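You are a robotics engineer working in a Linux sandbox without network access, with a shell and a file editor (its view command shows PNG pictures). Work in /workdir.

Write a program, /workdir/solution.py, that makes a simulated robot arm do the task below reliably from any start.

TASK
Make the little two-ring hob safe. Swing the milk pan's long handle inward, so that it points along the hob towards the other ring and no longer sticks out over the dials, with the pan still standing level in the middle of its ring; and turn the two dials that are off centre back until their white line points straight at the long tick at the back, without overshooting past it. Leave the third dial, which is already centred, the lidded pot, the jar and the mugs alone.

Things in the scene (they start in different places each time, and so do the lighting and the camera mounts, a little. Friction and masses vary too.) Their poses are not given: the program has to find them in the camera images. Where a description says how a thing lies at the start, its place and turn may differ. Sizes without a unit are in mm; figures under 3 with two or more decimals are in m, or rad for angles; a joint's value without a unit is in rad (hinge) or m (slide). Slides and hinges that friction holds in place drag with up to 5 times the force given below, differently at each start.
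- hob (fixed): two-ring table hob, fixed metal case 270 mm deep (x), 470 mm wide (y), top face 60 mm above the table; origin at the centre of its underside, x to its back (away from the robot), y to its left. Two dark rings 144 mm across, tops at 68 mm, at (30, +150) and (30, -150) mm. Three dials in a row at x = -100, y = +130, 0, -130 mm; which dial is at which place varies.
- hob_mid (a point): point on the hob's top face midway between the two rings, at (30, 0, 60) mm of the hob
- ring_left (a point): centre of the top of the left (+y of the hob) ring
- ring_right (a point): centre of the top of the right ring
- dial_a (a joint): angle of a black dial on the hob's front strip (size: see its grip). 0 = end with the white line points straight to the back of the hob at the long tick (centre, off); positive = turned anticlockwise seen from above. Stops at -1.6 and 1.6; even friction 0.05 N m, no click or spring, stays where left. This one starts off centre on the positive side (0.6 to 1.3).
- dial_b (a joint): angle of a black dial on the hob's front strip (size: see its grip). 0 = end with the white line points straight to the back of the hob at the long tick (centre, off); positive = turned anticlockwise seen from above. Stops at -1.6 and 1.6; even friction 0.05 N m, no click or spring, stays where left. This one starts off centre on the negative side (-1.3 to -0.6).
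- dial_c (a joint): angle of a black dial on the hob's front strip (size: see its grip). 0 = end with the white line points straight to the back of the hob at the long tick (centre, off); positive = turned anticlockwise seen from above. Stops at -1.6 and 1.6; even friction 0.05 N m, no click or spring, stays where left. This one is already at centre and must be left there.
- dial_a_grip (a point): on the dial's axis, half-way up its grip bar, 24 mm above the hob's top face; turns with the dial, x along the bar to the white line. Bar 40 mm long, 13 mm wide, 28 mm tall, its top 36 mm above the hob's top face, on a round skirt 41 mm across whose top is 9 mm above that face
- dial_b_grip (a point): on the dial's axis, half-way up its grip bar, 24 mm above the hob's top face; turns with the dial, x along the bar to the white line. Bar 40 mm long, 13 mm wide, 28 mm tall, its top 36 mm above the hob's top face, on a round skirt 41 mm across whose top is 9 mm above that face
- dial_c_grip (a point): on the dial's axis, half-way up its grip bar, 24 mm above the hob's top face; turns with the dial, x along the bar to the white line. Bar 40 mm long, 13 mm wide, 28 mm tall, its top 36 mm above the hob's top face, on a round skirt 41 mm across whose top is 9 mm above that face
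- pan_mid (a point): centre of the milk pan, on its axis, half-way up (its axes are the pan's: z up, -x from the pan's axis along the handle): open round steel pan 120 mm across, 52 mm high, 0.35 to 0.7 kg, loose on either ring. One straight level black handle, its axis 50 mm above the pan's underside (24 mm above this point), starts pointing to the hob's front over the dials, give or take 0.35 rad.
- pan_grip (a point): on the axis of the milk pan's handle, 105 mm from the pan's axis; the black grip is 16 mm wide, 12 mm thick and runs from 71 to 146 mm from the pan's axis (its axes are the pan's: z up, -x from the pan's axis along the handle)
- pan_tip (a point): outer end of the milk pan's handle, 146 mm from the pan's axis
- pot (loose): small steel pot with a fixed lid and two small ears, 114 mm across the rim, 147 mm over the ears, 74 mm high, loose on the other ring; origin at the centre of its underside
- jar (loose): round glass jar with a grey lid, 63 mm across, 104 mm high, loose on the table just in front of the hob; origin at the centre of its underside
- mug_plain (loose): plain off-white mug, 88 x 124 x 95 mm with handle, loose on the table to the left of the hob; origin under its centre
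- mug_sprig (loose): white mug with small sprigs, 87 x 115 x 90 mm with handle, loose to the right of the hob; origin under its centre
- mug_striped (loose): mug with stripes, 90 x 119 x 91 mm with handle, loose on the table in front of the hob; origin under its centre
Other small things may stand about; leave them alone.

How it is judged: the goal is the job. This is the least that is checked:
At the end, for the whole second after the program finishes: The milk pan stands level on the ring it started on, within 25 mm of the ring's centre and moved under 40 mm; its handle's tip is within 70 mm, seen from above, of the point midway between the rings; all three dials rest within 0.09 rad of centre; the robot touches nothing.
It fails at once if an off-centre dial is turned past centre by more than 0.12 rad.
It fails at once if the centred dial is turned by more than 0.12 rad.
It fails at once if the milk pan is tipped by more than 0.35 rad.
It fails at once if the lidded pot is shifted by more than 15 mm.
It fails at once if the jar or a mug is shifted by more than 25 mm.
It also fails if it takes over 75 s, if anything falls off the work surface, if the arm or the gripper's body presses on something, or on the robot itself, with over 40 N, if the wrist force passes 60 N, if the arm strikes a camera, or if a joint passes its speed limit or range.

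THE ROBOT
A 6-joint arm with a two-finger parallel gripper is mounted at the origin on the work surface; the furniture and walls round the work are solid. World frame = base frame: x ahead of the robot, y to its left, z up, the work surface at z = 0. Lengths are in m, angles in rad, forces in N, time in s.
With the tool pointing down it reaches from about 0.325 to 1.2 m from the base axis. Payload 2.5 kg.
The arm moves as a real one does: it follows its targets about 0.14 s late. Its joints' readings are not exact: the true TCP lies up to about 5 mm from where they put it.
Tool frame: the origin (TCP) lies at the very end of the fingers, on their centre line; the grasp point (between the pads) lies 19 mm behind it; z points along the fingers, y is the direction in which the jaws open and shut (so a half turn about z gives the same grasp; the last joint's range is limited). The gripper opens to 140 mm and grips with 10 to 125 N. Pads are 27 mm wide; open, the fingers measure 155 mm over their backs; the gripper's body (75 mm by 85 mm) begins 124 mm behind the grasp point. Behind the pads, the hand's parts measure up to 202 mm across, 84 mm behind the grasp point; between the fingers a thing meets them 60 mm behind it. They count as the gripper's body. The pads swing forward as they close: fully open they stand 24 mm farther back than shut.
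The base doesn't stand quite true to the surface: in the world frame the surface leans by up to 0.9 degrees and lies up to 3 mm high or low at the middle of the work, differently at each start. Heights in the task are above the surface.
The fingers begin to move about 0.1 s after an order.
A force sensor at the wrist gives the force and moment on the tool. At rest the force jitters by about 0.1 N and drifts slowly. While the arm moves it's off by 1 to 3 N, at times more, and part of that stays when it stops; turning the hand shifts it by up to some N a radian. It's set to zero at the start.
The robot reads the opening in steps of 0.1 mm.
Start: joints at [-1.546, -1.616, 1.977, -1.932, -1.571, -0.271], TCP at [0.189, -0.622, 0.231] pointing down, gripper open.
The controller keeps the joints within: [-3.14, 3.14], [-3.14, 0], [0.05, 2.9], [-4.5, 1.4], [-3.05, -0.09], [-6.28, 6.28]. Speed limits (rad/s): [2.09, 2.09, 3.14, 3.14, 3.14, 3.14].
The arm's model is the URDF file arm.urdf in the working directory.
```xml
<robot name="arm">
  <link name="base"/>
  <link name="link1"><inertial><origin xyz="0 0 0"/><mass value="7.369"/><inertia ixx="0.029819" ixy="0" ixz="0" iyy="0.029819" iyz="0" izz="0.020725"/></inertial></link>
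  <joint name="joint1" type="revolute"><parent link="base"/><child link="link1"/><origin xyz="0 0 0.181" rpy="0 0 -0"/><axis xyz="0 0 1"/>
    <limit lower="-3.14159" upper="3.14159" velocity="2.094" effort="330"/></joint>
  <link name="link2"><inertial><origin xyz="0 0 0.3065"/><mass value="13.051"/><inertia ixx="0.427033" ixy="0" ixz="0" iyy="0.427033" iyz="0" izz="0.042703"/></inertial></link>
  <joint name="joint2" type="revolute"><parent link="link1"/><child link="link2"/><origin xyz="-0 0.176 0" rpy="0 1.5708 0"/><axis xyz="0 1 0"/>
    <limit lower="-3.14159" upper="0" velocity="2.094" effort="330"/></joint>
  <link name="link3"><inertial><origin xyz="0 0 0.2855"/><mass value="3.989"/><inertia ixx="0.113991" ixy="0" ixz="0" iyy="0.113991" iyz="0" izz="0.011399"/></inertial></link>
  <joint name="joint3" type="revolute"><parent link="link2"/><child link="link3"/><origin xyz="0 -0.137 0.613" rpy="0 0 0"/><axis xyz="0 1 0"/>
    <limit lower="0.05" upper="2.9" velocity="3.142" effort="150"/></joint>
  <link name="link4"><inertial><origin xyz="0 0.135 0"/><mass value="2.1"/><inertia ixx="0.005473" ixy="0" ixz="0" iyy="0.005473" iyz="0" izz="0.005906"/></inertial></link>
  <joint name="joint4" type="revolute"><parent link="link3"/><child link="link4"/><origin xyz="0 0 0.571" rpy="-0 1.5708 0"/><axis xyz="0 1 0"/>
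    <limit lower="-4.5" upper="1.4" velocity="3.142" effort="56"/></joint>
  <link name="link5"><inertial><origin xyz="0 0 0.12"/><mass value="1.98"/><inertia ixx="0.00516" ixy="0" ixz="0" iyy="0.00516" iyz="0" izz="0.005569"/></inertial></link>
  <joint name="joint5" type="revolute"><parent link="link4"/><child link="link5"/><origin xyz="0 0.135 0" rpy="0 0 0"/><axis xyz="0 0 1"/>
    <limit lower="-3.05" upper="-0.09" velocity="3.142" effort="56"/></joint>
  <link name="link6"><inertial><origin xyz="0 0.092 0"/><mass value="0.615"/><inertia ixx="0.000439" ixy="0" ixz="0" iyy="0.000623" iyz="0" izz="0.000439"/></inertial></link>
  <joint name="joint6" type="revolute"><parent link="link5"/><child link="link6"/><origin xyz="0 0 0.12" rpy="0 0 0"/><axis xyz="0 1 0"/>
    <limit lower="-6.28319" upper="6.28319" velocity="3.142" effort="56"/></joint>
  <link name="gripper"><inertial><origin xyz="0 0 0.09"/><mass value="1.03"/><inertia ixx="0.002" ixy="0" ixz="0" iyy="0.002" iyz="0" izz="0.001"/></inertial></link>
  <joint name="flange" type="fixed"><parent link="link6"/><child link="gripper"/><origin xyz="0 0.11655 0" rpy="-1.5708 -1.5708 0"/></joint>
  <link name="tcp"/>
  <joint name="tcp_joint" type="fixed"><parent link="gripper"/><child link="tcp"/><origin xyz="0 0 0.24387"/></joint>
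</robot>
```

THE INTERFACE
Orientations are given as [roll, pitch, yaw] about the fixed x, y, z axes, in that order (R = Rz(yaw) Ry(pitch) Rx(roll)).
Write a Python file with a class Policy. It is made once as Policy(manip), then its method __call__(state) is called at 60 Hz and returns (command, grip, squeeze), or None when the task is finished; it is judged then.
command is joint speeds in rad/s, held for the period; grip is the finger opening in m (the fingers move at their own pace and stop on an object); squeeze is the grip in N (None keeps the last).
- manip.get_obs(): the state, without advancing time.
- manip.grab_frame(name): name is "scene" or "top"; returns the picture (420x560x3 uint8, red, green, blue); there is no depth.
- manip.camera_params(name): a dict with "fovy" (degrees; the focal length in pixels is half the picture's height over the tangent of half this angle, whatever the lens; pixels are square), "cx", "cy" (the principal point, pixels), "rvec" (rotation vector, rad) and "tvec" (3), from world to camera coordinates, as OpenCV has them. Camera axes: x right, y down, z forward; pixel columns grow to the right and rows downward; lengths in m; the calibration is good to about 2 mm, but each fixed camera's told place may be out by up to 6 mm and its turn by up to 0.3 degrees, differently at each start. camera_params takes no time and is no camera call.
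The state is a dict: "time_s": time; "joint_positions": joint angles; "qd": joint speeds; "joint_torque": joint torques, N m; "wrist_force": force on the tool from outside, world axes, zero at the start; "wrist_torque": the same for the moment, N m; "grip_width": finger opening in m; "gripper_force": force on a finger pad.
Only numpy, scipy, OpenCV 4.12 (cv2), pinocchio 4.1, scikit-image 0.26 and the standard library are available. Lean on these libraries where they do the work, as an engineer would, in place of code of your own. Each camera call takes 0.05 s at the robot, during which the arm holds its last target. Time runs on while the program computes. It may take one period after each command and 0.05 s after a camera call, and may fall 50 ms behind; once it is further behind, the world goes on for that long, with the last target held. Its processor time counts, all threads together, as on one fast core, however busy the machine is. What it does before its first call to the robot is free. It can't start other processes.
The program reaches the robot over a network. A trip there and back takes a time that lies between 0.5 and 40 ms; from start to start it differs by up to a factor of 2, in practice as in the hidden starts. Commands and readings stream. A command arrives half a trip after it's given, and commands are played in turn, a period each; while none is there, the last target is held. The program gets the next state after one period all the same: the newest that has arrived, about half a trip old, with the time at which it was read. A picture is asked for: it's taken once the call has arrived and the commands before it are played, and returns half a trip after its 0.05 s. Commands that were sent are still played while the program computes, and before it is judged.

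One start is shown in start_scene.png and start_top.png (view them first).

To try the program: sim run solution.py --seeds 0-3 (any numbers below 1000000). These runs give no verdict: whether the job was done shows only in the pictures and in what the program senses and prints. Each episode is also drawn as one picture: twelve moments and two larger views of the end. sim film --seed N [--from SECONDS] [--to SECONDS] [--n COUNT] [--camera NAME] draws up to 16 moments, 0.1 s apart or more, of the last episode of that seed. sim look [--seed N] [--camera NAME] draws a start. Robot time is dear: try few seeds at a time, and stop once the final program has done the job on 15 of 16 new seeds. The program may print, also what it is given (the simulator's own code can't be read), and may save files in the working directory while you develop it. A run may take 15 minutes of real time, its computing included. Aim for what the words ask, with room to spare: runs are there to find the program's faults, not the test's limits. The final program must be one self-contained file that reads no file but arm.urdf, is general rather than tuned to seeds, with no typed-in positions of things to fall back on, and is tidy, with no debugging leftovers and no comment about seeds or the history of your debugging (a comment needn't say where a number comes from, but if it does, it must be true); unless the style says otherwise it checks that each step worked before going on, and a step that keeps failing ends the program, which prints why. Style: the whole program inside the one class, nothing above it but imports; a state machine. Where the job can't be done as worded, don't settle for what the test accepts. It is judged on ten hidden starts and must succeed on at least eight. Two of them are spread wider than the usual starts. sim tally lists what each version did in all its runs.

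View /workdir/start_scene.png

View /workdir/start_top.png

```bash
cd /workdir; ls -la; cat arm.urdf | head -50; sim --help; sim run --help; sim look --help; sim film --help; nproc; python3 -c "import pinocchio,cv2;print(cv2.__version__)"
```

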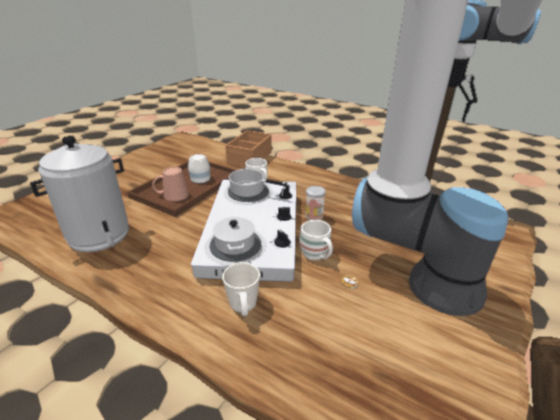

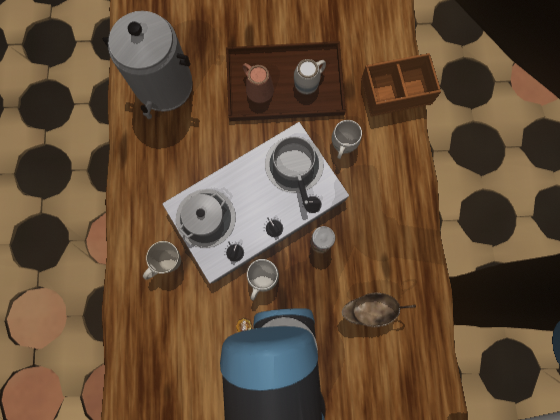

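```text
total 636
drwxr-xr-x  3 agent agent   4096 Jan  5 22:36 .
drwxr-xr-x 23 root  root    4096 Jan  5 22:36 ..
-rw-r--r--  1 agent agent   2862 Jan  1  1970 arm.urdf
drwxr-xr-x  2 agent agent   4096 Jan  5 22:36 pics
-rw-r--r--  1 agent agent 350041 Jan  1  1970 start_scene.png
-rw-r--r--  1 agent agent 280270 Jan  1  1970 start_top.png
<robot name="arm">
  <link name="base"/>
  <link name="link1"><inertial><origin xyz="0 0 0"/><mass value="7.369"/><inertia ixx="0.029819" ixy="0" ixz="0" iyy="0.029819" iyz="0" izz="0.020725"/></inertial></link>
  <joint name="joint1" type="revolute"><parent link="base"/><child link="link1"/><origin xyz="0 0 0.181" rpy="0 0 -0"/><axis xyz="0 0 1"/>
    <limit lower="-3.14159" upper="3.14159" velocity="2.094" effort="330"/></joint>
  <link name="link2"><inertial><origin xyz="0 0 0.3065"/><mass value="13.051"/><inertia ixx="0.427033" ixy="0" ixz="0" iyy="0.427033" iyz="0" izz="0.042703"/></inertial></link>
  <joint name="joint2" type="revolute"><parent link="link1"/><child link="link2"/><origin xyz="-0 0.176 0" rpy="0 1.5708 0"/><axis xyz="0 1 0"/>
    <limit lower="-3.14159" upper="0" velocity="2.094" effort="330"/></joint>
  <link name="link3"><inertial><origin xyz="0 0 0.2855"/><mass value="3.989"/><inertia ixx="0.113991" ixy="0" ixz="0" iyy="0.113991" iyz="0" izz="0.011399"/></inertial></link>
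  <joint name="joint3" type="revolute"><parent link="link2"/><child link="link3"/><origin xyz="0 -0.137 0.613" rpy="0 0 0"/><axis xyz="0 1 0"/>
    <limit lower="0.05" upper="2.9" velocity="3.142" effort="150"/></joint>
  <link name="link4"><inertial><origin xyz="0 0.135 0"/><mass value="2.1"/><inertia ixx="0.005473" ixy="0" ixz="0" iyy="0.005473" iyz="0" izz="0.005906"/></inertial></link>
  <joint name="joint4" type="revolute"><parent link="link3"/><child link="link4"/><origin xyz="0 0 0.571" rpy="-0 1.5708 0"/><axis xyz="0 1 0"/>
    <limit lower="-4.5" upper="1.4" velocity="3.142" effort="56"/></joint>
  <link name="link5"><inertial><origin xyz="0 0 0.12"/><mass value="1.98"/><inertia ixx="0.00516" ixy="0" ixz="0" iyy="0.00516" iyz="0" izz="0.005569"/></inertial></link>
  <joint name="joint5" type="revolute"><parent link="link4"/><child link="link5"/><origin xyz="0 0.135 0" rpy="0 0 0"/><axis xyz="0 0 1"/>
    <limit lower="-3.05" upper="-0.09" velocity="3.142" effort="56"/></joint>
  <link name="link6"><inertial><origin xyz="0 0.092 0"/><mass value="0.615"/><inertia ixx="0.000439" ixy="0" ixz="0" iyy="0.000623" iyz="0" izz="0.000439"/></inertial></link>
  <joint name="joint6" type="revolute"><parent link="link5"/><child link="link6"/><origin xyz="0 0 0.12" rpy="0 0 0"/><axis xyz="0 1 0"/>
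    <limit lower="-6.28319" upper="6.28319" velocity="3.142" effort="56"/></joint>
  <link name="gripper"><inertial><origin xyz="0 0 0.09"/><mass value="1.03"/><inertia ixx="0.002" ixy="0" ixz="0" iyy="0.002" iyz="0" izz="0.001"/></inertial></link>
  <joint name="flange" type="fixed"><parent link="link6"/><child link="gripper"/><origin xyz="0 0.11655 0" rpy="-1.5708 -1.5708 0"/></joint>
  <link name="tcp"/>
  <joint name="tcp_joint" type="fixed"><parent link="gripper"/><child link="tcp"/><origin xyz="0 0 0.24387"/></joint>
</robot>usage: sim [-h] {run,look,film,tally} ...

positional arguments:
  {run,look,film,tally}

options:
  -h, --help            show this help message and exit
usage: sim run [-h] [--seeds SEEDS] [--film] program

positional arguments:
  program

options:
  -h, --help     show this help message and exit
  --seeds SEEDS
  --film
usage: sim look [-h] [--seed SEED] [--camera CAMERA]

options:
  -h, --help       show this help message and exit
  --seed SEED
  --camera CAMERA
usage: sim film [-h] [--seed SEED] [--from START] [--to STOP] [--n N]
                [--camera CAMERA]

options:
  -h, --help       show this help message and exit
  --seed SEED
  --from START
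  --to STOP
  --n N
  --camera CAMERA
4
4.12.0
```

```bash
cd /workdir; for s in 0 1 2; do sim look --seed $s; done; sim look --seed 3 --camera top; ls -la pics . ; sim tally; python3 -c "import matplotlib; print(matplotlib.__version__)"; pip list 2>/dev/null
```

```text
picture: /workdir/pics/look_1.png
picture: /workdir/pics/look_2.png
picture: /workdir/pics/look_3.png
picture: /workdir/pics/look_4.png
.:
total 636
drwxr-xr-x  3 agent agent   4096 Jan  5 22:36 .
drwxr-xr-x 23 root  root    4096 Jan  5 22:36 ..
-rw-r--r--  1 agent agent   2862 Jan  1  1970 arm.urdf
drwxr-xr-x  2 agent agent   4096 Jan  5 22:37 pics
-rw-r--r--  1 agent agent 350041 Jan  1  1970 start_scene.png
-rw-r--r--  1 agent agent 280270 Jan  1  1970 start_top.png

pics:
total 1300
drwxr-xr-x 2 agent agent   4096 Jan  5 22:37 .
drwxr-xr-x 3 agent agent   4096 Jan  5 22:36 ..
-rw-r--r-- 1 agent agent 340583 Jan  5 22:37 look_1.png
-rw-r--r-- 1 agent agent 351433 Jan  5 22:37 look_2.png
-rw-r--r-- 1 agent agent 347335 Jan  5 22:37 look_3.png
-rw-r--r-- 1 agent agent 276914 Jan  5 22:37 look_4.png
no runs yet
Traceback (most recent call last):
  File "<string>", line 1, in <module>
    import matplotlib; print(matplotlib.__version__)
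    ^^^^^^^^^^^^^^^^^
ModuleNotFoundError: No module named 'matplotlib'
```

```bash
cd /workdir; mkdir -p dev/looks; for s in $(seq 0 11); do f=$(sim look --seed $s --camera top | awk '{print $2}'); cp $f dev/looks/top_$s.png; done
python3 -c "
import cv2,numpy as np
im=[cv2.imread(f'dev/looks/top_{s}.png') for s in range(12)]
cv2.imwrite('dev/m.png',np.vstack([np.hstack(im[i:i+3]) for i in range(0,12,3)]))"
```

View /workdir/dev/m.png

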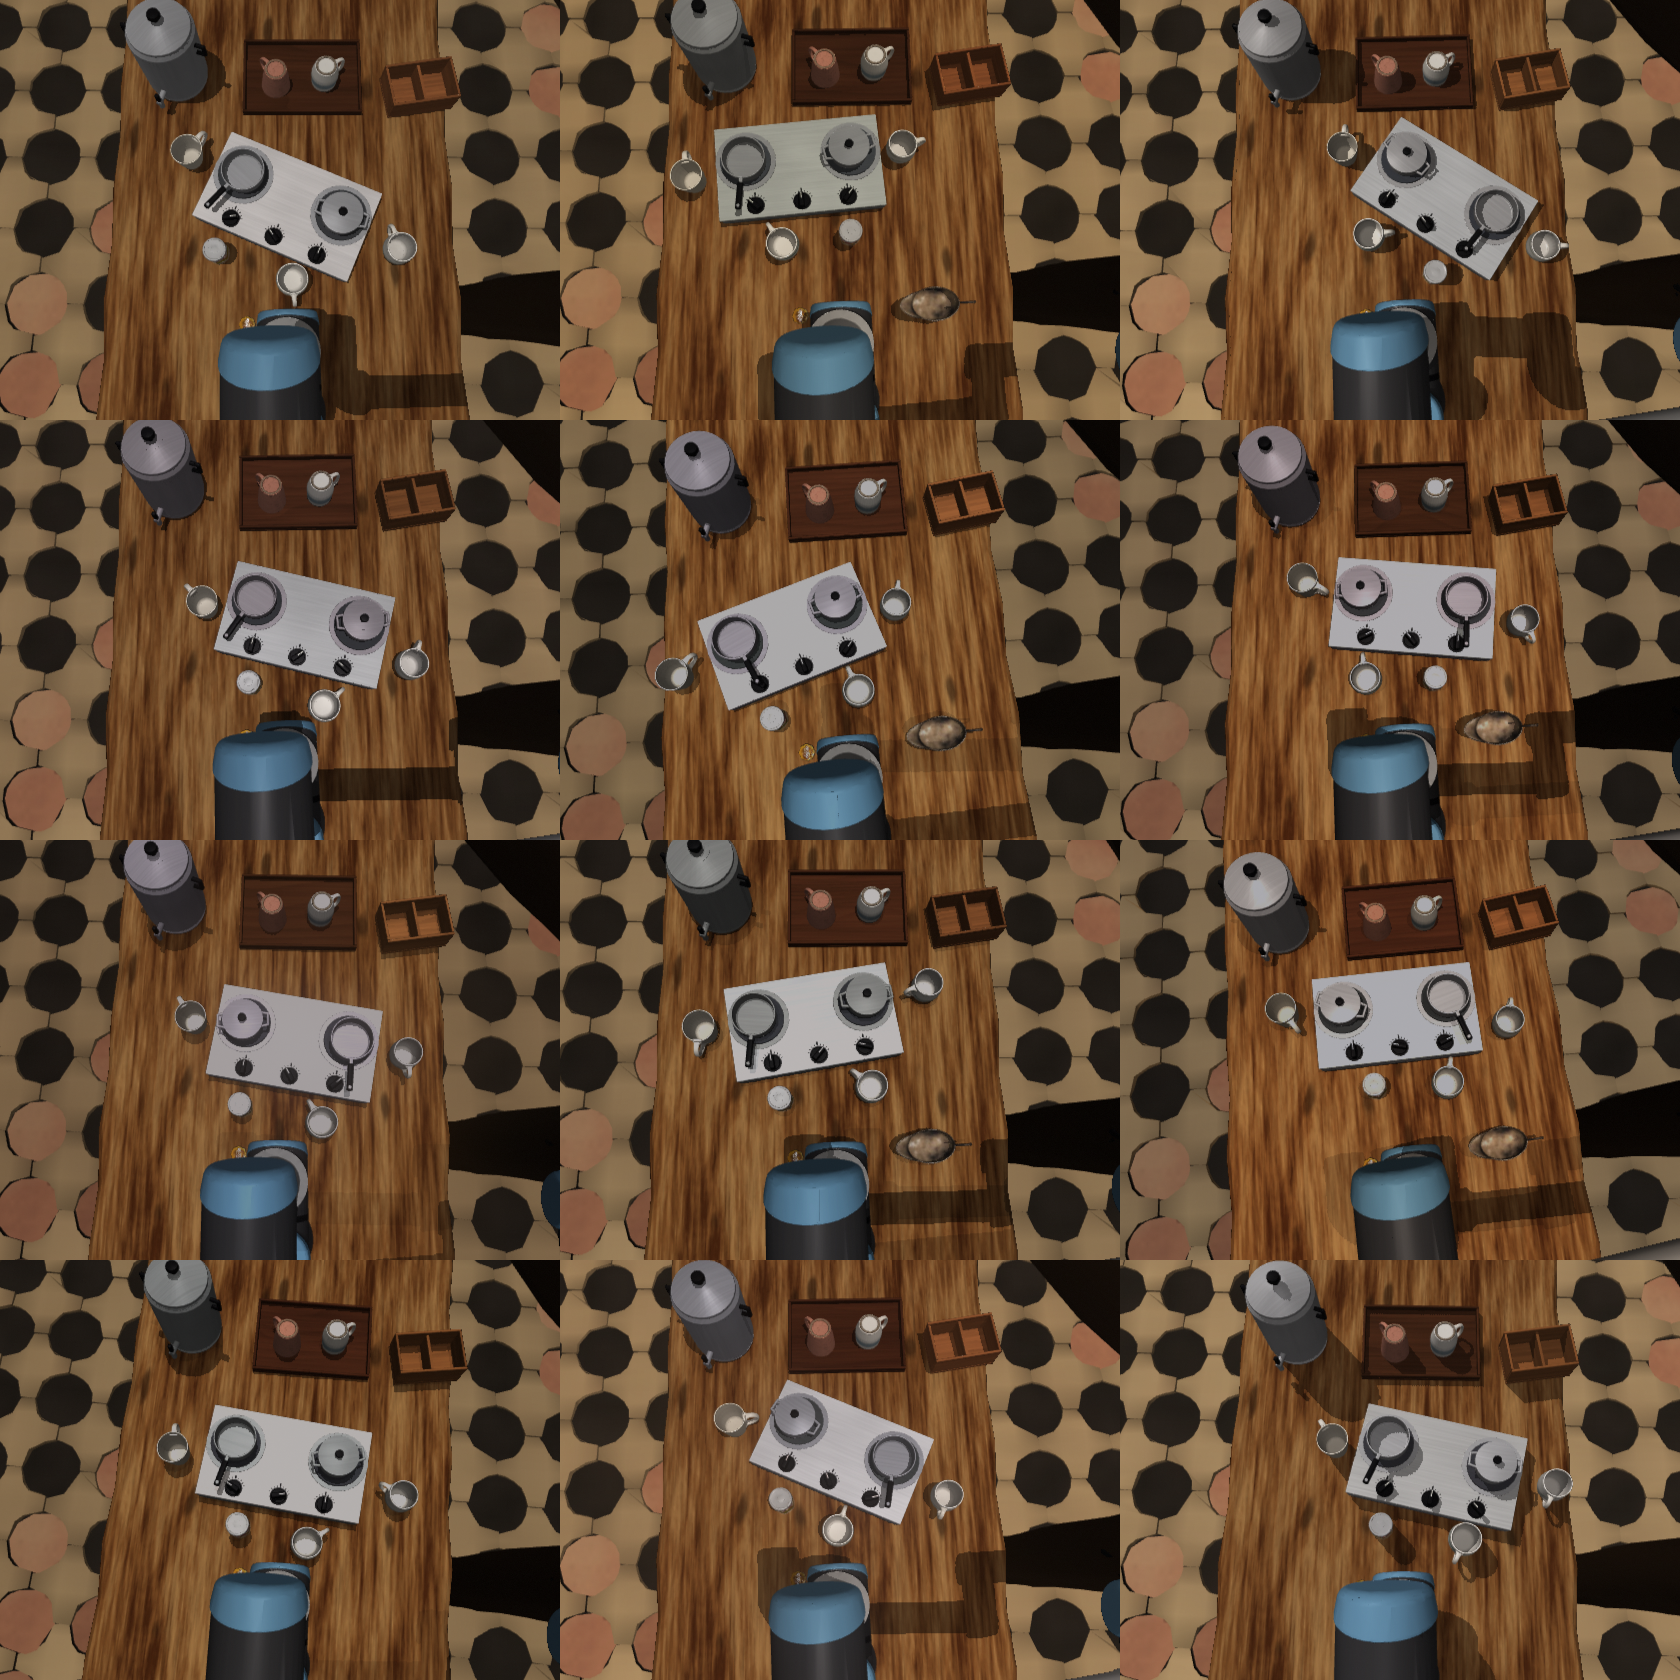

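```bash
cd /workdir; mkdir -p dev/data; cat > dev/capture.py <<'E'
import numpy as np, pickle, os, glob
class Policy:
    def __init__(s,m): s.m=m
    def __call__(s,st):
        m=s.m
        d={'st':st,'cam':{n:m.camera_params(n) for n in('top','scene')},'top':[m.grab_frame('top') for _ in range(3)],'scene':[m.grab_frame('scene') for _ in range(2)]}
        k='%08x'%(abs(hash(tuple(np.ravel(d['cam']['top']['tvec']))))%2**32)
        pickle.dump(d,open(f'/workdir/dev/data/{k}.pkl','wb'));print('KEY',k); print(d['cam'],st)
        return None
E
time sim run dev/capture.py --seeds 0-7; ls dev/data
```

```text
seed 0: ran (1.64 s)
  peaks (forces smoothed over 0.04 s; joint_speed as a share of its limit): {'wrist_N': 0.03, 'joint_speed': 0.0}
  printed:
    KEY b2b8dc7a
    {'top': {'fovy': 47.25523819004001, 'cx': 281.40441651352864, 'cy': 208.79095772479025, 'rvec': array([ 2.10494233, -2.11608265,  0.20967933]), 'tvec': array([0.02404792, 0.54840315, 1.30087795])}, 'scene': {'fovy': 60.06137527323099, 'cx': 282.1874235540928, 'cy': 205.81641201627792, 'rvec': array([ 0.64933933, -2.45817516,  1.32795903]), 'tvec': array([0.4338095 , 0.21250312, 0.94365169])}} {'time_s': 0.0, 'joint_positions': array([-1.54601057, -1.6163057 ,  1.97742011, -1.93189596, -1.57080049,
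           -0.27102773]), 'qd': array([ 0.00154644, -0.0008861 , -0.00276864, -0.00173285, -0.00199609,
           -0.00016914]), 'joint_torque': array([-2.63783089e-01, -3.99206680e+01, -4.48638624e+01, -4.29706569e+00,
           -5.23339321e-03,  1.94482169e-03]), 'wrist_force': array([0., 0., 0.]), 'wrist_torque': array([-7.58844632e-05, -1.06771864e-03,  6.45874109e-04]), 'gripper_force': 0.0, 'grip_width': 0.139965}
seed 1: ran (1.6 s)
  peaks (forces smoothed over 0.04 s; joint_speed as a share of its limit): {'wrist_N': 0.03, 'joint_speed': 0.0}
  printed:
    KEY 810f30ca
    {'top': {'fovy': 47.25523819004001, 'cx': 281.40441651352864, 'cy': 208.79095772479025, 'rvec': array([ 2.11635301, -2.15606954,  0.18654142]), 'tvec': array([0.01410803, 0.51590635, 1.31319958])}, 'scene': {'fovy': 60.06137527323099, 'cx': 282.1874235540928, 'cy': 205.81641201627792, 'rvec': array([ 0.72699631, -2.44384972,  1.33029549]), 'tvec': array([0.47518977, 0.22703241, 0.9412168 ])}} {'time_s': 0.0, 'joint_positions': array([-1.54599781, -1.6162939 ,  1.97740233, -1.93190896, -1.57079671,
           -0.27099334]), 'qd': array([-6.64546783e-04,  5.88345466e-04, -3.07213943e-03,  8.70886541e-05,
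            2.83371621e-03,  2.84383061e-03]), 'joint_torque': array([ 5.37782620e-01, -4.06317126e+01, -4.47040095e+01, -4.27531327e+00,
            2.90328471e-02,  4.37490577e-03]), 'wrist_force': array([0., 0., 0.]), 'wrist_torque': array([0.01237547, 0.00824983, 0.00466321]), 'gripper_force': 0.0, 'grip_width': 0.139965}
seed 2: ran (1.61 s)
  peaks (forces smoothed over 0.04 s; joint_speed as a share of its limit): {'wrist_N': 0.03, 'joint_speed': 0.0}
  printed:
    KEY ce18a564
    {'top': {'fovy': 47.25523819004001, 'cx': 281.40441651352864, 'cy': 208.79095772479025, 'rvec': array([ 2.07493806, -2.13987667,  0.19709862]), 'tvec': array([0.02555287, 0.53160668, 1.32551767])}, 'scene': {'fovy': 60.06137527323099, 'cx': 282.1874235540928, 'cy': 205.81641201627792, 'rvec': array([ 0.70611473, -2.44996786,  1.32036248]), 'tvec': array([0.43626336, 0.22398539, 0.94231844])}} {'time_s': 0.0, 'joint_positions': array([-1.5459805 , -1.61629346,  1.97741055, -1.93189728, -1.57081074,
           -0.27098341]), 'qd': array([-0.00120698, -0.00154894,  0.00229944,  0.00115386,  0.00180949,
           -0.00201597]), 'joint_torque': array([-4.50031962e-01, -3.97712975e+01, -4.48978838e+01, -4.30177722e+00,
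           -1.17574354e-02, -3.38926857e-03]), 'wrist_force': array([0., 0., 0.]), 'wrist_torque': array([-0.00018998,  0.00179788,  0.00135577]), 'gripper_force': 0.0, 'grip_width': 0.139965}
seed 3: ran (1.62 s)
  peaks (forces smoothed over 0.04 s; joint_speed as a share of its limit): {'wrist_N': 0.03, 'joint_speed': 0.0}
  printed:
    KEY bb31f2d8
    {'top': {'fovy': 47.25523819004001, 'cx': 281.40441651352864, 'cy': 208.79095772479025, 'rvec': array([ 2.09718824, -2.12496651,  0.20559424]), 'tvec': array([0.01608679, 0.52789561, 1.31612762])}, 'scene': {'fovy': 60.06137527323099, 'cx': 282.1874235540928, 'cy': 205.81641201627792, 'rvec': array([ 0.72661287, -2.42986174,  1.34173829]), 'tvec': array([0.44790115, 0.23345717, 0.94178093])}} {'time_s': 0.0, 'joint_positions': array([-1.54599289, -1.61629577,  1.97739777, -1.93189873, -1.5707794 ,
           -0.27100029]), 'qd': array([-0.00164476,  0.00157606, -0.0002151 ,  0.00235317, -0.00136669,
           -0.0016454 ]), 'joint_torque': array([-7.28249523e-01, -4.02883247e+01, -4.47838633e+01, -4.28122451e+00,
           -3.82145934e-02, -6.81462646e-04]), 'wrist_force': array([0., 0., 0.]), 'wrist_torque': array([-0.00974252,  0.00152595,  0.00742697]), 'gripper_force': 0.0, 'grip_width': 0.139965}
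seed 4: ran (1.62 s)
  peaks (forces smoothed over 0.04 s; joint_speed as a share of its limit): {'wrist_N': 0.05, 'joint_speed': 0.0}
  printed:
    KEY cf701e3e
    {'top': {'fovy': 47.25523819004001, 'cx': 281.40441651352864, 'cy': 208.79095772479025, 'rvec': array([ 2.03982239, -2.19579535,  0.2157164 ]), 'tvec': array([0.03998776, 0.55050733, 1.29664641])}, 'scene': {'fovy': 60.06137527323099, 'cx': 282.1874235540928, 'cy': 205.81641201627792, 'rvec': array([ 0.7228146 , -2.45978658,  1.33531458]), 'tvec': array([0.45697286, 0.23639501, 0.96802013])}} {'time_s': 0.0, 'joint_positions': array([-1.54599483, -1.61629337,  1.97740685, -1.93188832, -1.57079418,
           -0.27100115]), 'qd': array([-0.00019355,  0.00082779, -0.00033787, -0.00128399, -0.00070245,
            0.00051503]), 'joint_torque': array([ 4.58123335e-01, -4.07956955e+01, -4.46758985e+01, -4.26993543e+00,
            1.18521755e-02, -2.55954035e-03]), 'wrist_force': array([0., 0., 0.]), 'wrist_torque': array([ 0.00172825, -0.0032324 ,  0.01512603]), 'gripper_force': 0.0, 'grip_width': 0.139965}
seed 5: ran (1.63 s)
  peaks (forces smoothed over 0.04 s; joint_speed as a share of its limit): {'wrist_N': 0.03, 'joint_speed': 0.0}
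  printed:
    KEY d597f50d
    {'top': {'fovy': 47.25523819004001, 'cx': 281.40441651352864, 'cy': 208.79095772479025, 'rvec': array([ 2.06315954, -2.14458291,  0.21046269]), 'tvec': array([0.02601607, 0.53788811, 1.32009558])}, 'scene': {'fovy': 60.06137527323099, 'cx': 282.1874235540928, 'cy': 205.81641201627792, 'rvec': array([ 0.69990195, -2.41346203,  1.34397939]), 'tvec': array([0.47613432, 0.23966325, 0.93905509])}} {'time_s': 0.0, 'joint_positions': array([-1.545992  , -1.61630704,  1.97740363, -1.93191829, -1.57079159,
           -0.27101744]), 'qd': array([ 0.00109016,  0.00354232, -0.00177996, -0.00273267,  0.00046457,
           -0.00022839]), 'joint_torque': array([-4.20049172e-01, -3.95769973e+01, -4.49473329e+01, -4.30326683e+00,
           -1.05052551e-02,  2.14008618e-03]), 'wrist_force': array([0., 0., 0.]), 'wrist_torque': array([-0.01455715, -0.00511991, -0.00124193]), 'gripper_force': 0.0, 'grip_width': 0.139965}
seed 6: ran (1.62 s)
  peaks (forces smoothed over 0.04 s; joint_speed as a share of its limit): {'wrist_N': 0.03, 'joint_speed': 0.0}
  printed:
    KEY e2ed89b0
    {'top': {'fovy': 47.25523819004001, 'cx': 281.40441651352864, 'cy': 208.79095772479025, 'rvec': array([ 2.14623904, -2.09701875,  0.19156514]), 'tvec': array([-0.01225276,  0.52653725,  1.33661076])}, 'scene': {'fovy': 60.06137527323099, 'cx': 282.1874235540928, 'cy': 205.81641201627792, 'rvec': array([ 0.67804117, -2.45234536,  1.3332671 ]), 'tvec': array([0.47318628, 0.23614363, 0.96640691])}} {'time_s': 0.0, 'joint_positions': array([-1.54601175, -1.6163091 ,  1.97740306, -1.9319042 , -1.57081494,
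           -0.27098555]), 'qd': array([-0.00232782,  0.00255022,  0.00031732, -0.00156918, -0.00142892,
            0.00135381]), 'joint_torque': array([ 3.45862111e-01, -4.03709659e+01, -4.47664395e+01, -4.27795391e+00,
            2.43909015e-02,  2.08149378e-03]), 'wrist_force': array([0., 0., 0.]), 'wrist_torque': array([ 0.00180052, -0.00974188,  0.00671738]), 'gripper_force': 0.0, 'grip_width': 0.139965}
seed 7: ran (1.62 s)
  peaks (forces smoothed over 0.04 s; joint_speed as a share of its limit): {'wrist_N': 0.03, 'joint_speed': 0.0}
  printed:
    KEY 13c13c49
    {'top': {'fovy': 47.25523819004001, 'cx': 281.40441651352864, 'cy': 208.79095772479025, 'rvec': array([ 2.10929852, -2.13991758,  0.22343721]), 'tvec': array([-0.00707755,  0.52593042,  1.29686152])}, 'scene': {'fovy': 60.06137527323099, 'cx': 282.1874235540928, 'cy': 205.81641201627792, 'rvec': array([ 0.69075919, -2.40532708,  1.34959454]), 'tvec': array([0.44634553, 0.24099276, 0.93040164])}} {'time_s': 0.0, 'joint_positions': array([-1.54600707, -1.61629296,  1.97740037, -1.93192305, -1.57079397,
           -0.27101328]), 'qd': array([-1.19198631e-03,  1.90893111e-04,  8.27509813e-05,  9.45881572e-05,
            2.63386001e-03, -1.98266982e-03]), 'joint_torque': array([-6.86442713e-01, -3.96367341e+01, -4.49288052e+01, -4.29459162e+00,
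           -2.57416995e-02, -6.43559261e-03]), 'wrist_force': array([0., 0., 0.]), 'wrist_torque': array([ 0.01148007, -0.00400147, -0.01059959]), 'gripper_force': 0.0, 'grip_width': 0.139965}
8 run
13c13c49.pkl
810f30ca.pkl
b2b8dc7a.pkl
bb31f2d8.pkl
ce18a564.pkl
cf701e3e.pkl
d597f50d.pkl
e2ed89b0.pkl

real	0m9.151s
user	0m0.023s
sys	0m0.000s
```

```bash
cd /workdir/dev/data; i=0; for k in b2b8dc7a 810f30ca ce18a564 bb31f2d8 cf701e3e d597f50d e2ed89b0 13c13c49; do mv $k.pkl s$i.pkl; i=$((i+1)); done; cd ..
python3 -c "
import cv2,numpy as np,pickle
T=[];S=[]
for s in range(8):
    d=pickle.load(open(f'data/s{s}.pkl','rb'))
    for n in ('top','scene'):
        c=d['cam'][n];R=cv2.Rodrigues(c['rvec'])[0];print(n,(-R.T@c['tvec']).round(3),R[2].round(2),np.std(d[n][0].astype(float)-d[n][1]),end=' ')
    print(np.std(d['top'][0][...,::-1].astype(float)-cv2.imread(f'looks/top_{s}.png')))
    T.append(cv2.resize(d['top'][0][105:295,130:430,::-1],None,fx=3,fy=3,interpolation=cv2.INTER_CUBIC))
    S.append(cv2.resize(d['scene'][0][140:330,110:410,::-1],None,fx=3,fy=3,interpolation=cv2.INTER_CUBIC))
cv2.imwrite('m.png',np.vstack([np.hstack([T[i],S[i]]) for i in (0,2,6)]))
d=pickle.load(open(f'data/s0.pkl','rb'))
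cv2.imwrite('m2.png',cv2.resize(d['top'][0][125:290,185:390,::-1],None,fx=7,fy=7,interpolation=cv2.INTER_NEAREST))
"
```

View /workdir/dev/m.png

View /workdir/dev/m2.png

```text
top [0.272 0.013 1.385] [ 0.2   0.01 -0.98] 0.7667165402170428 scene [0.016 0.795 0.701] [ 0.44 -0.72 -0.54] 1.804532940629685 0.7668619804549307
top [0.289 0.015 1.381] [ 0.17 -0.01 -0.99] 0.7724197356781106 scene [0.041 0.82  0.7  ] [ 0.45 -0.71 -0.54] 1.8386428276074027 0.7710093387861272
top [ 0.254 -0.009  1.406] [ 0.2   0.01 -0.98] 0.7755436051007676 scene [0.009 0.793 0.707] [ 0.45 -0.7  -0.55] 1.8619599977629047 0.7753886900820027
top [ 0.253 -0.     1.395] [ 0.2   0.01 -0.98] 0.7779194690091369 scene [0.01  0.809 0.698] [ 0.46 -0.71 -0.53] 1.8958933046215491 0.7774009794170011
top [0.286 0.015 1.38 ] [ 0.2  -0.01 -0.98] 0.7755164690354392 scene [0.034 0.825 0.721] [ 0.44 -0.71 -0.55] 1.8456254303628397 0.7747400213897895
top [ 0.249 -0.006  1.404] [ 0.21  0.01 -0.98] 0.7878682159490175 scene [0.023 0.819 0.703] [ 0.47 -0.71 -0.52] 1.8331213077616189 0.7873289094932406
top [ 0.271 -0.01   1.411] [ 0.18  0.01 -0.98] 0.782573881822965 scene [0.041 0.827 0.727] [ 0.44 -0.72 -0.54] 1.7956007523853317 0.7845677316998266
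top [0.264 0.006 1.374] [ 0.19 -0.02 -0.98] 0.7771873390946183 scene [-0.003  0.799  0.696] [ 0.47 -0.71 -0.52] 1.7967043798887674 0.7780923668641252
```

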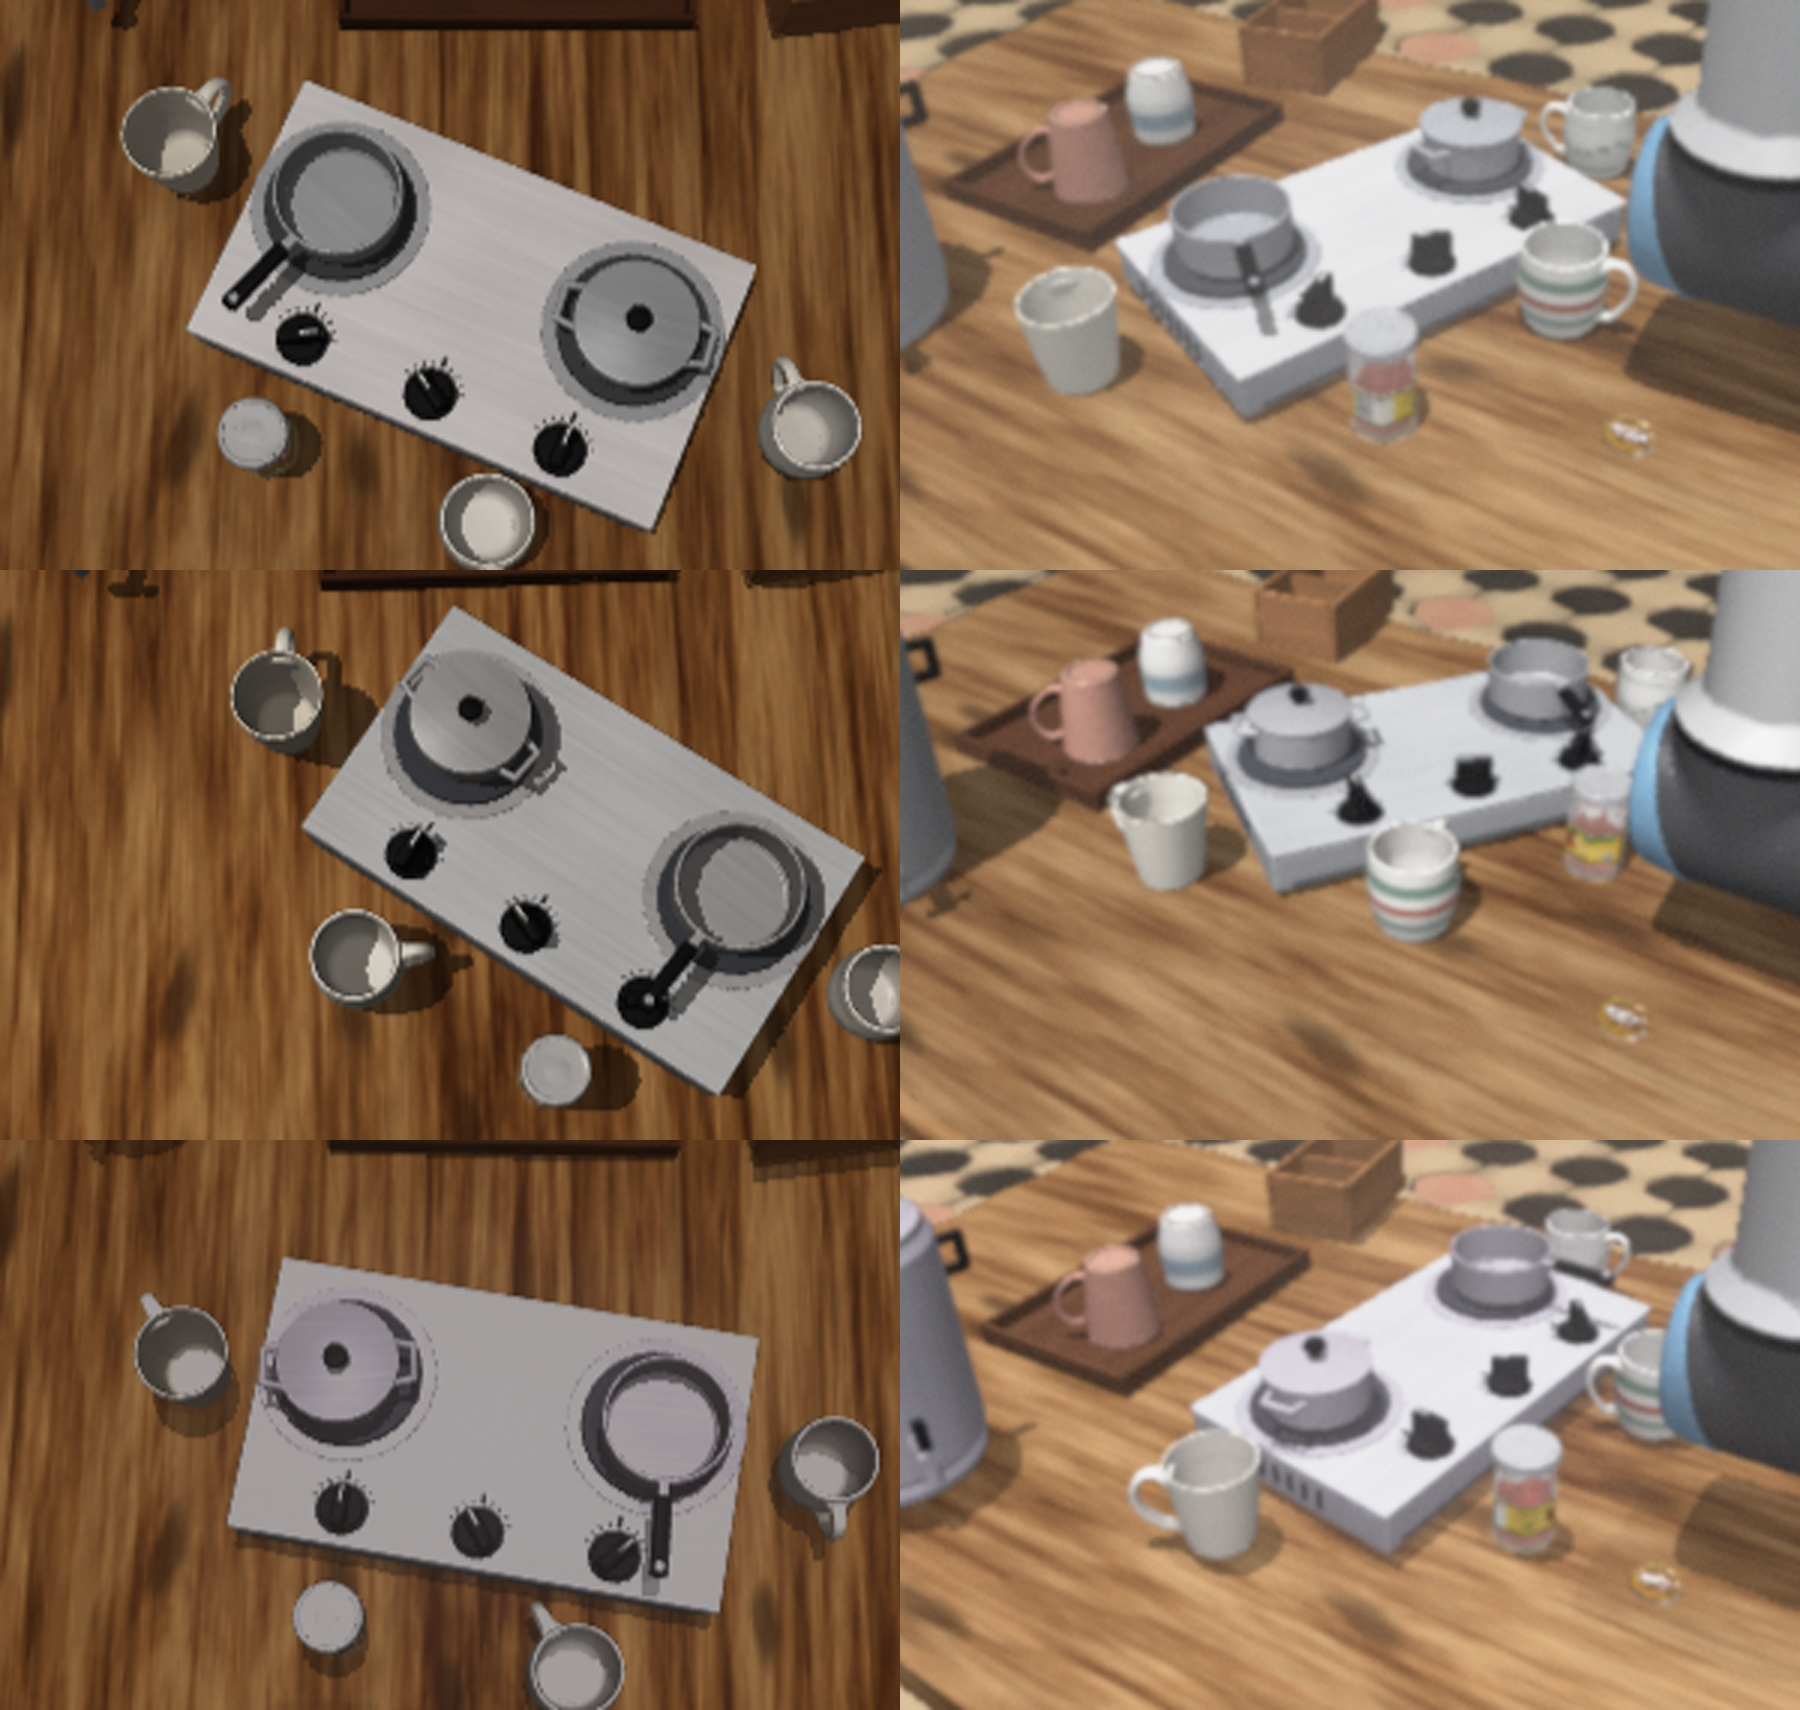

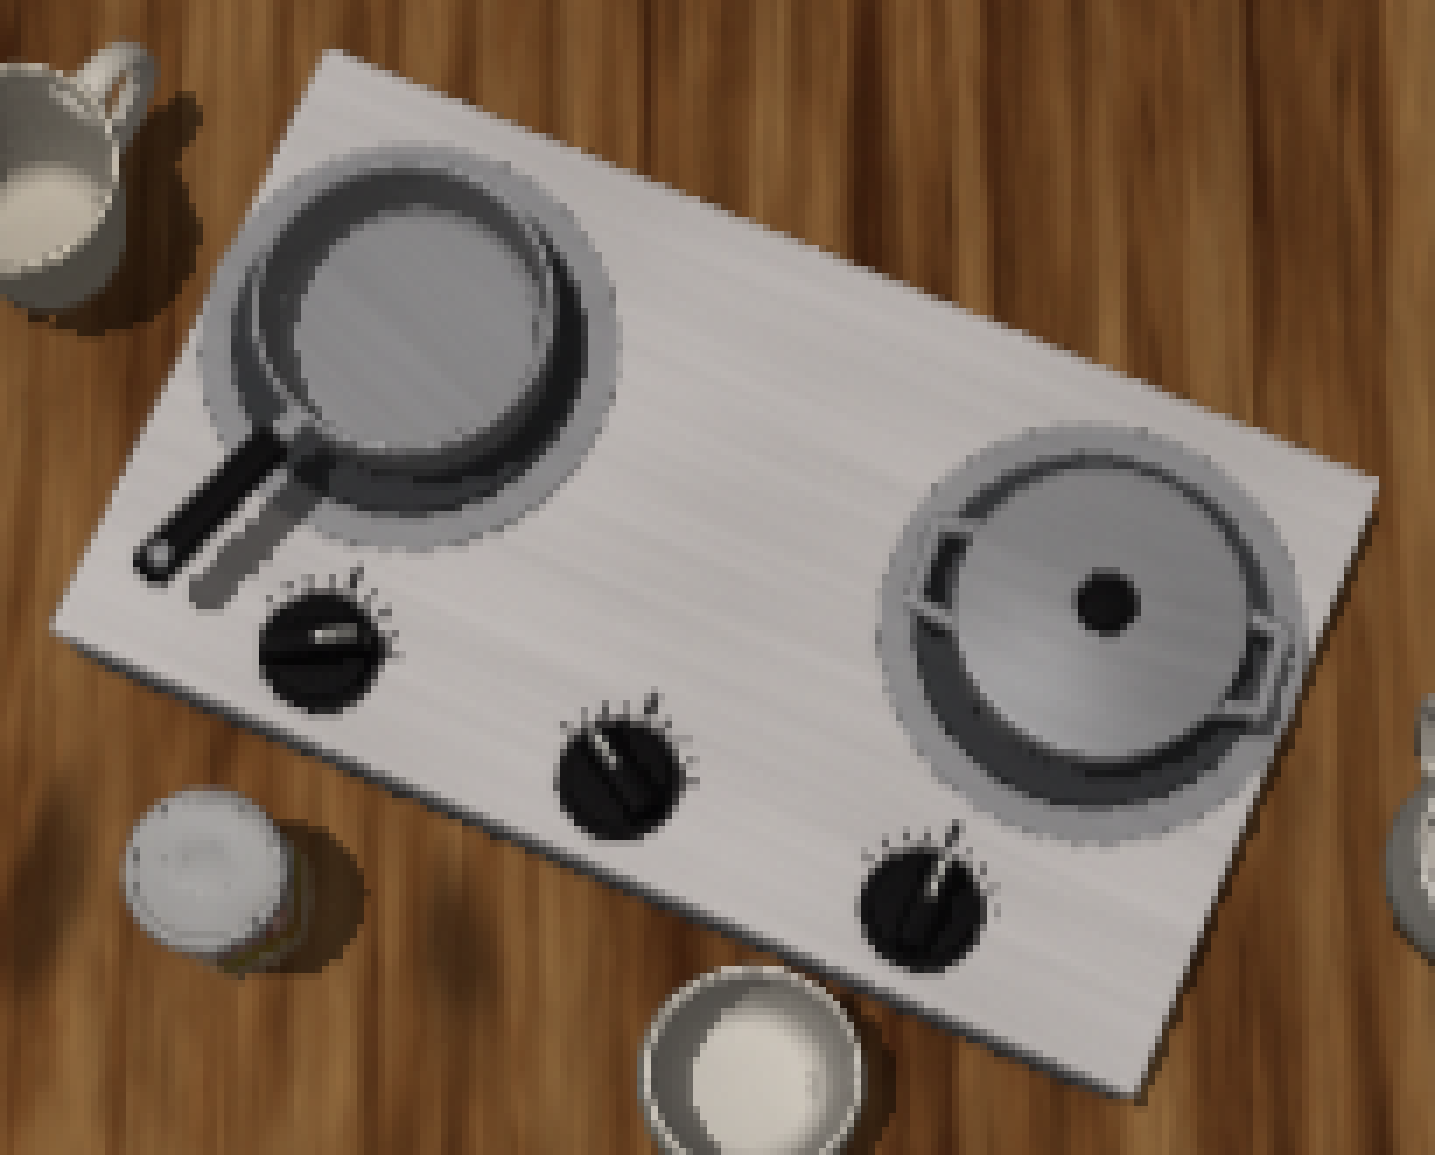

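```bash
cd /workdir/dev; cat > a.py <<'E'
import cv2,numpy as np,pickle
rows=[]
for s in (0,6):
    d=pickle.load(open(f'data/s{s}.pkl','rb'));row=[]
    for n in ('top','scene'):
        c=d['cam'][n];f=210/np.tan(np.radians(c['fovy'])/2);K=np.array([[f,0,c['cx']],[0,f,c['cy']],[0,0,1]])
        im=(255*(d[n][0][...,::-1]/255.)**.55).astype(np.uint8)
        im=cv2.resize(im,None,fx=1.7,fy=1.7,interpolation=cv2.INTER_CUBIC)
        P=np.array([[.189,-.622,.231],[.189,-.622,.475],[0,0,0],[0,0,.181]])
        for p in cv2.projectPoints(P,c['rvec'],c['tvec'],K,None)[0][:,0]: cv2.circle(im,tuple((p*1.7).astype(int)),4,(0,0,255),-1)
        row.append(im)
    rows.append(np.hstack(row))
cv2.imwrite('m.png',np.vstack(rows))
E
python3 a.py
```

View /workdir/dev/m.png

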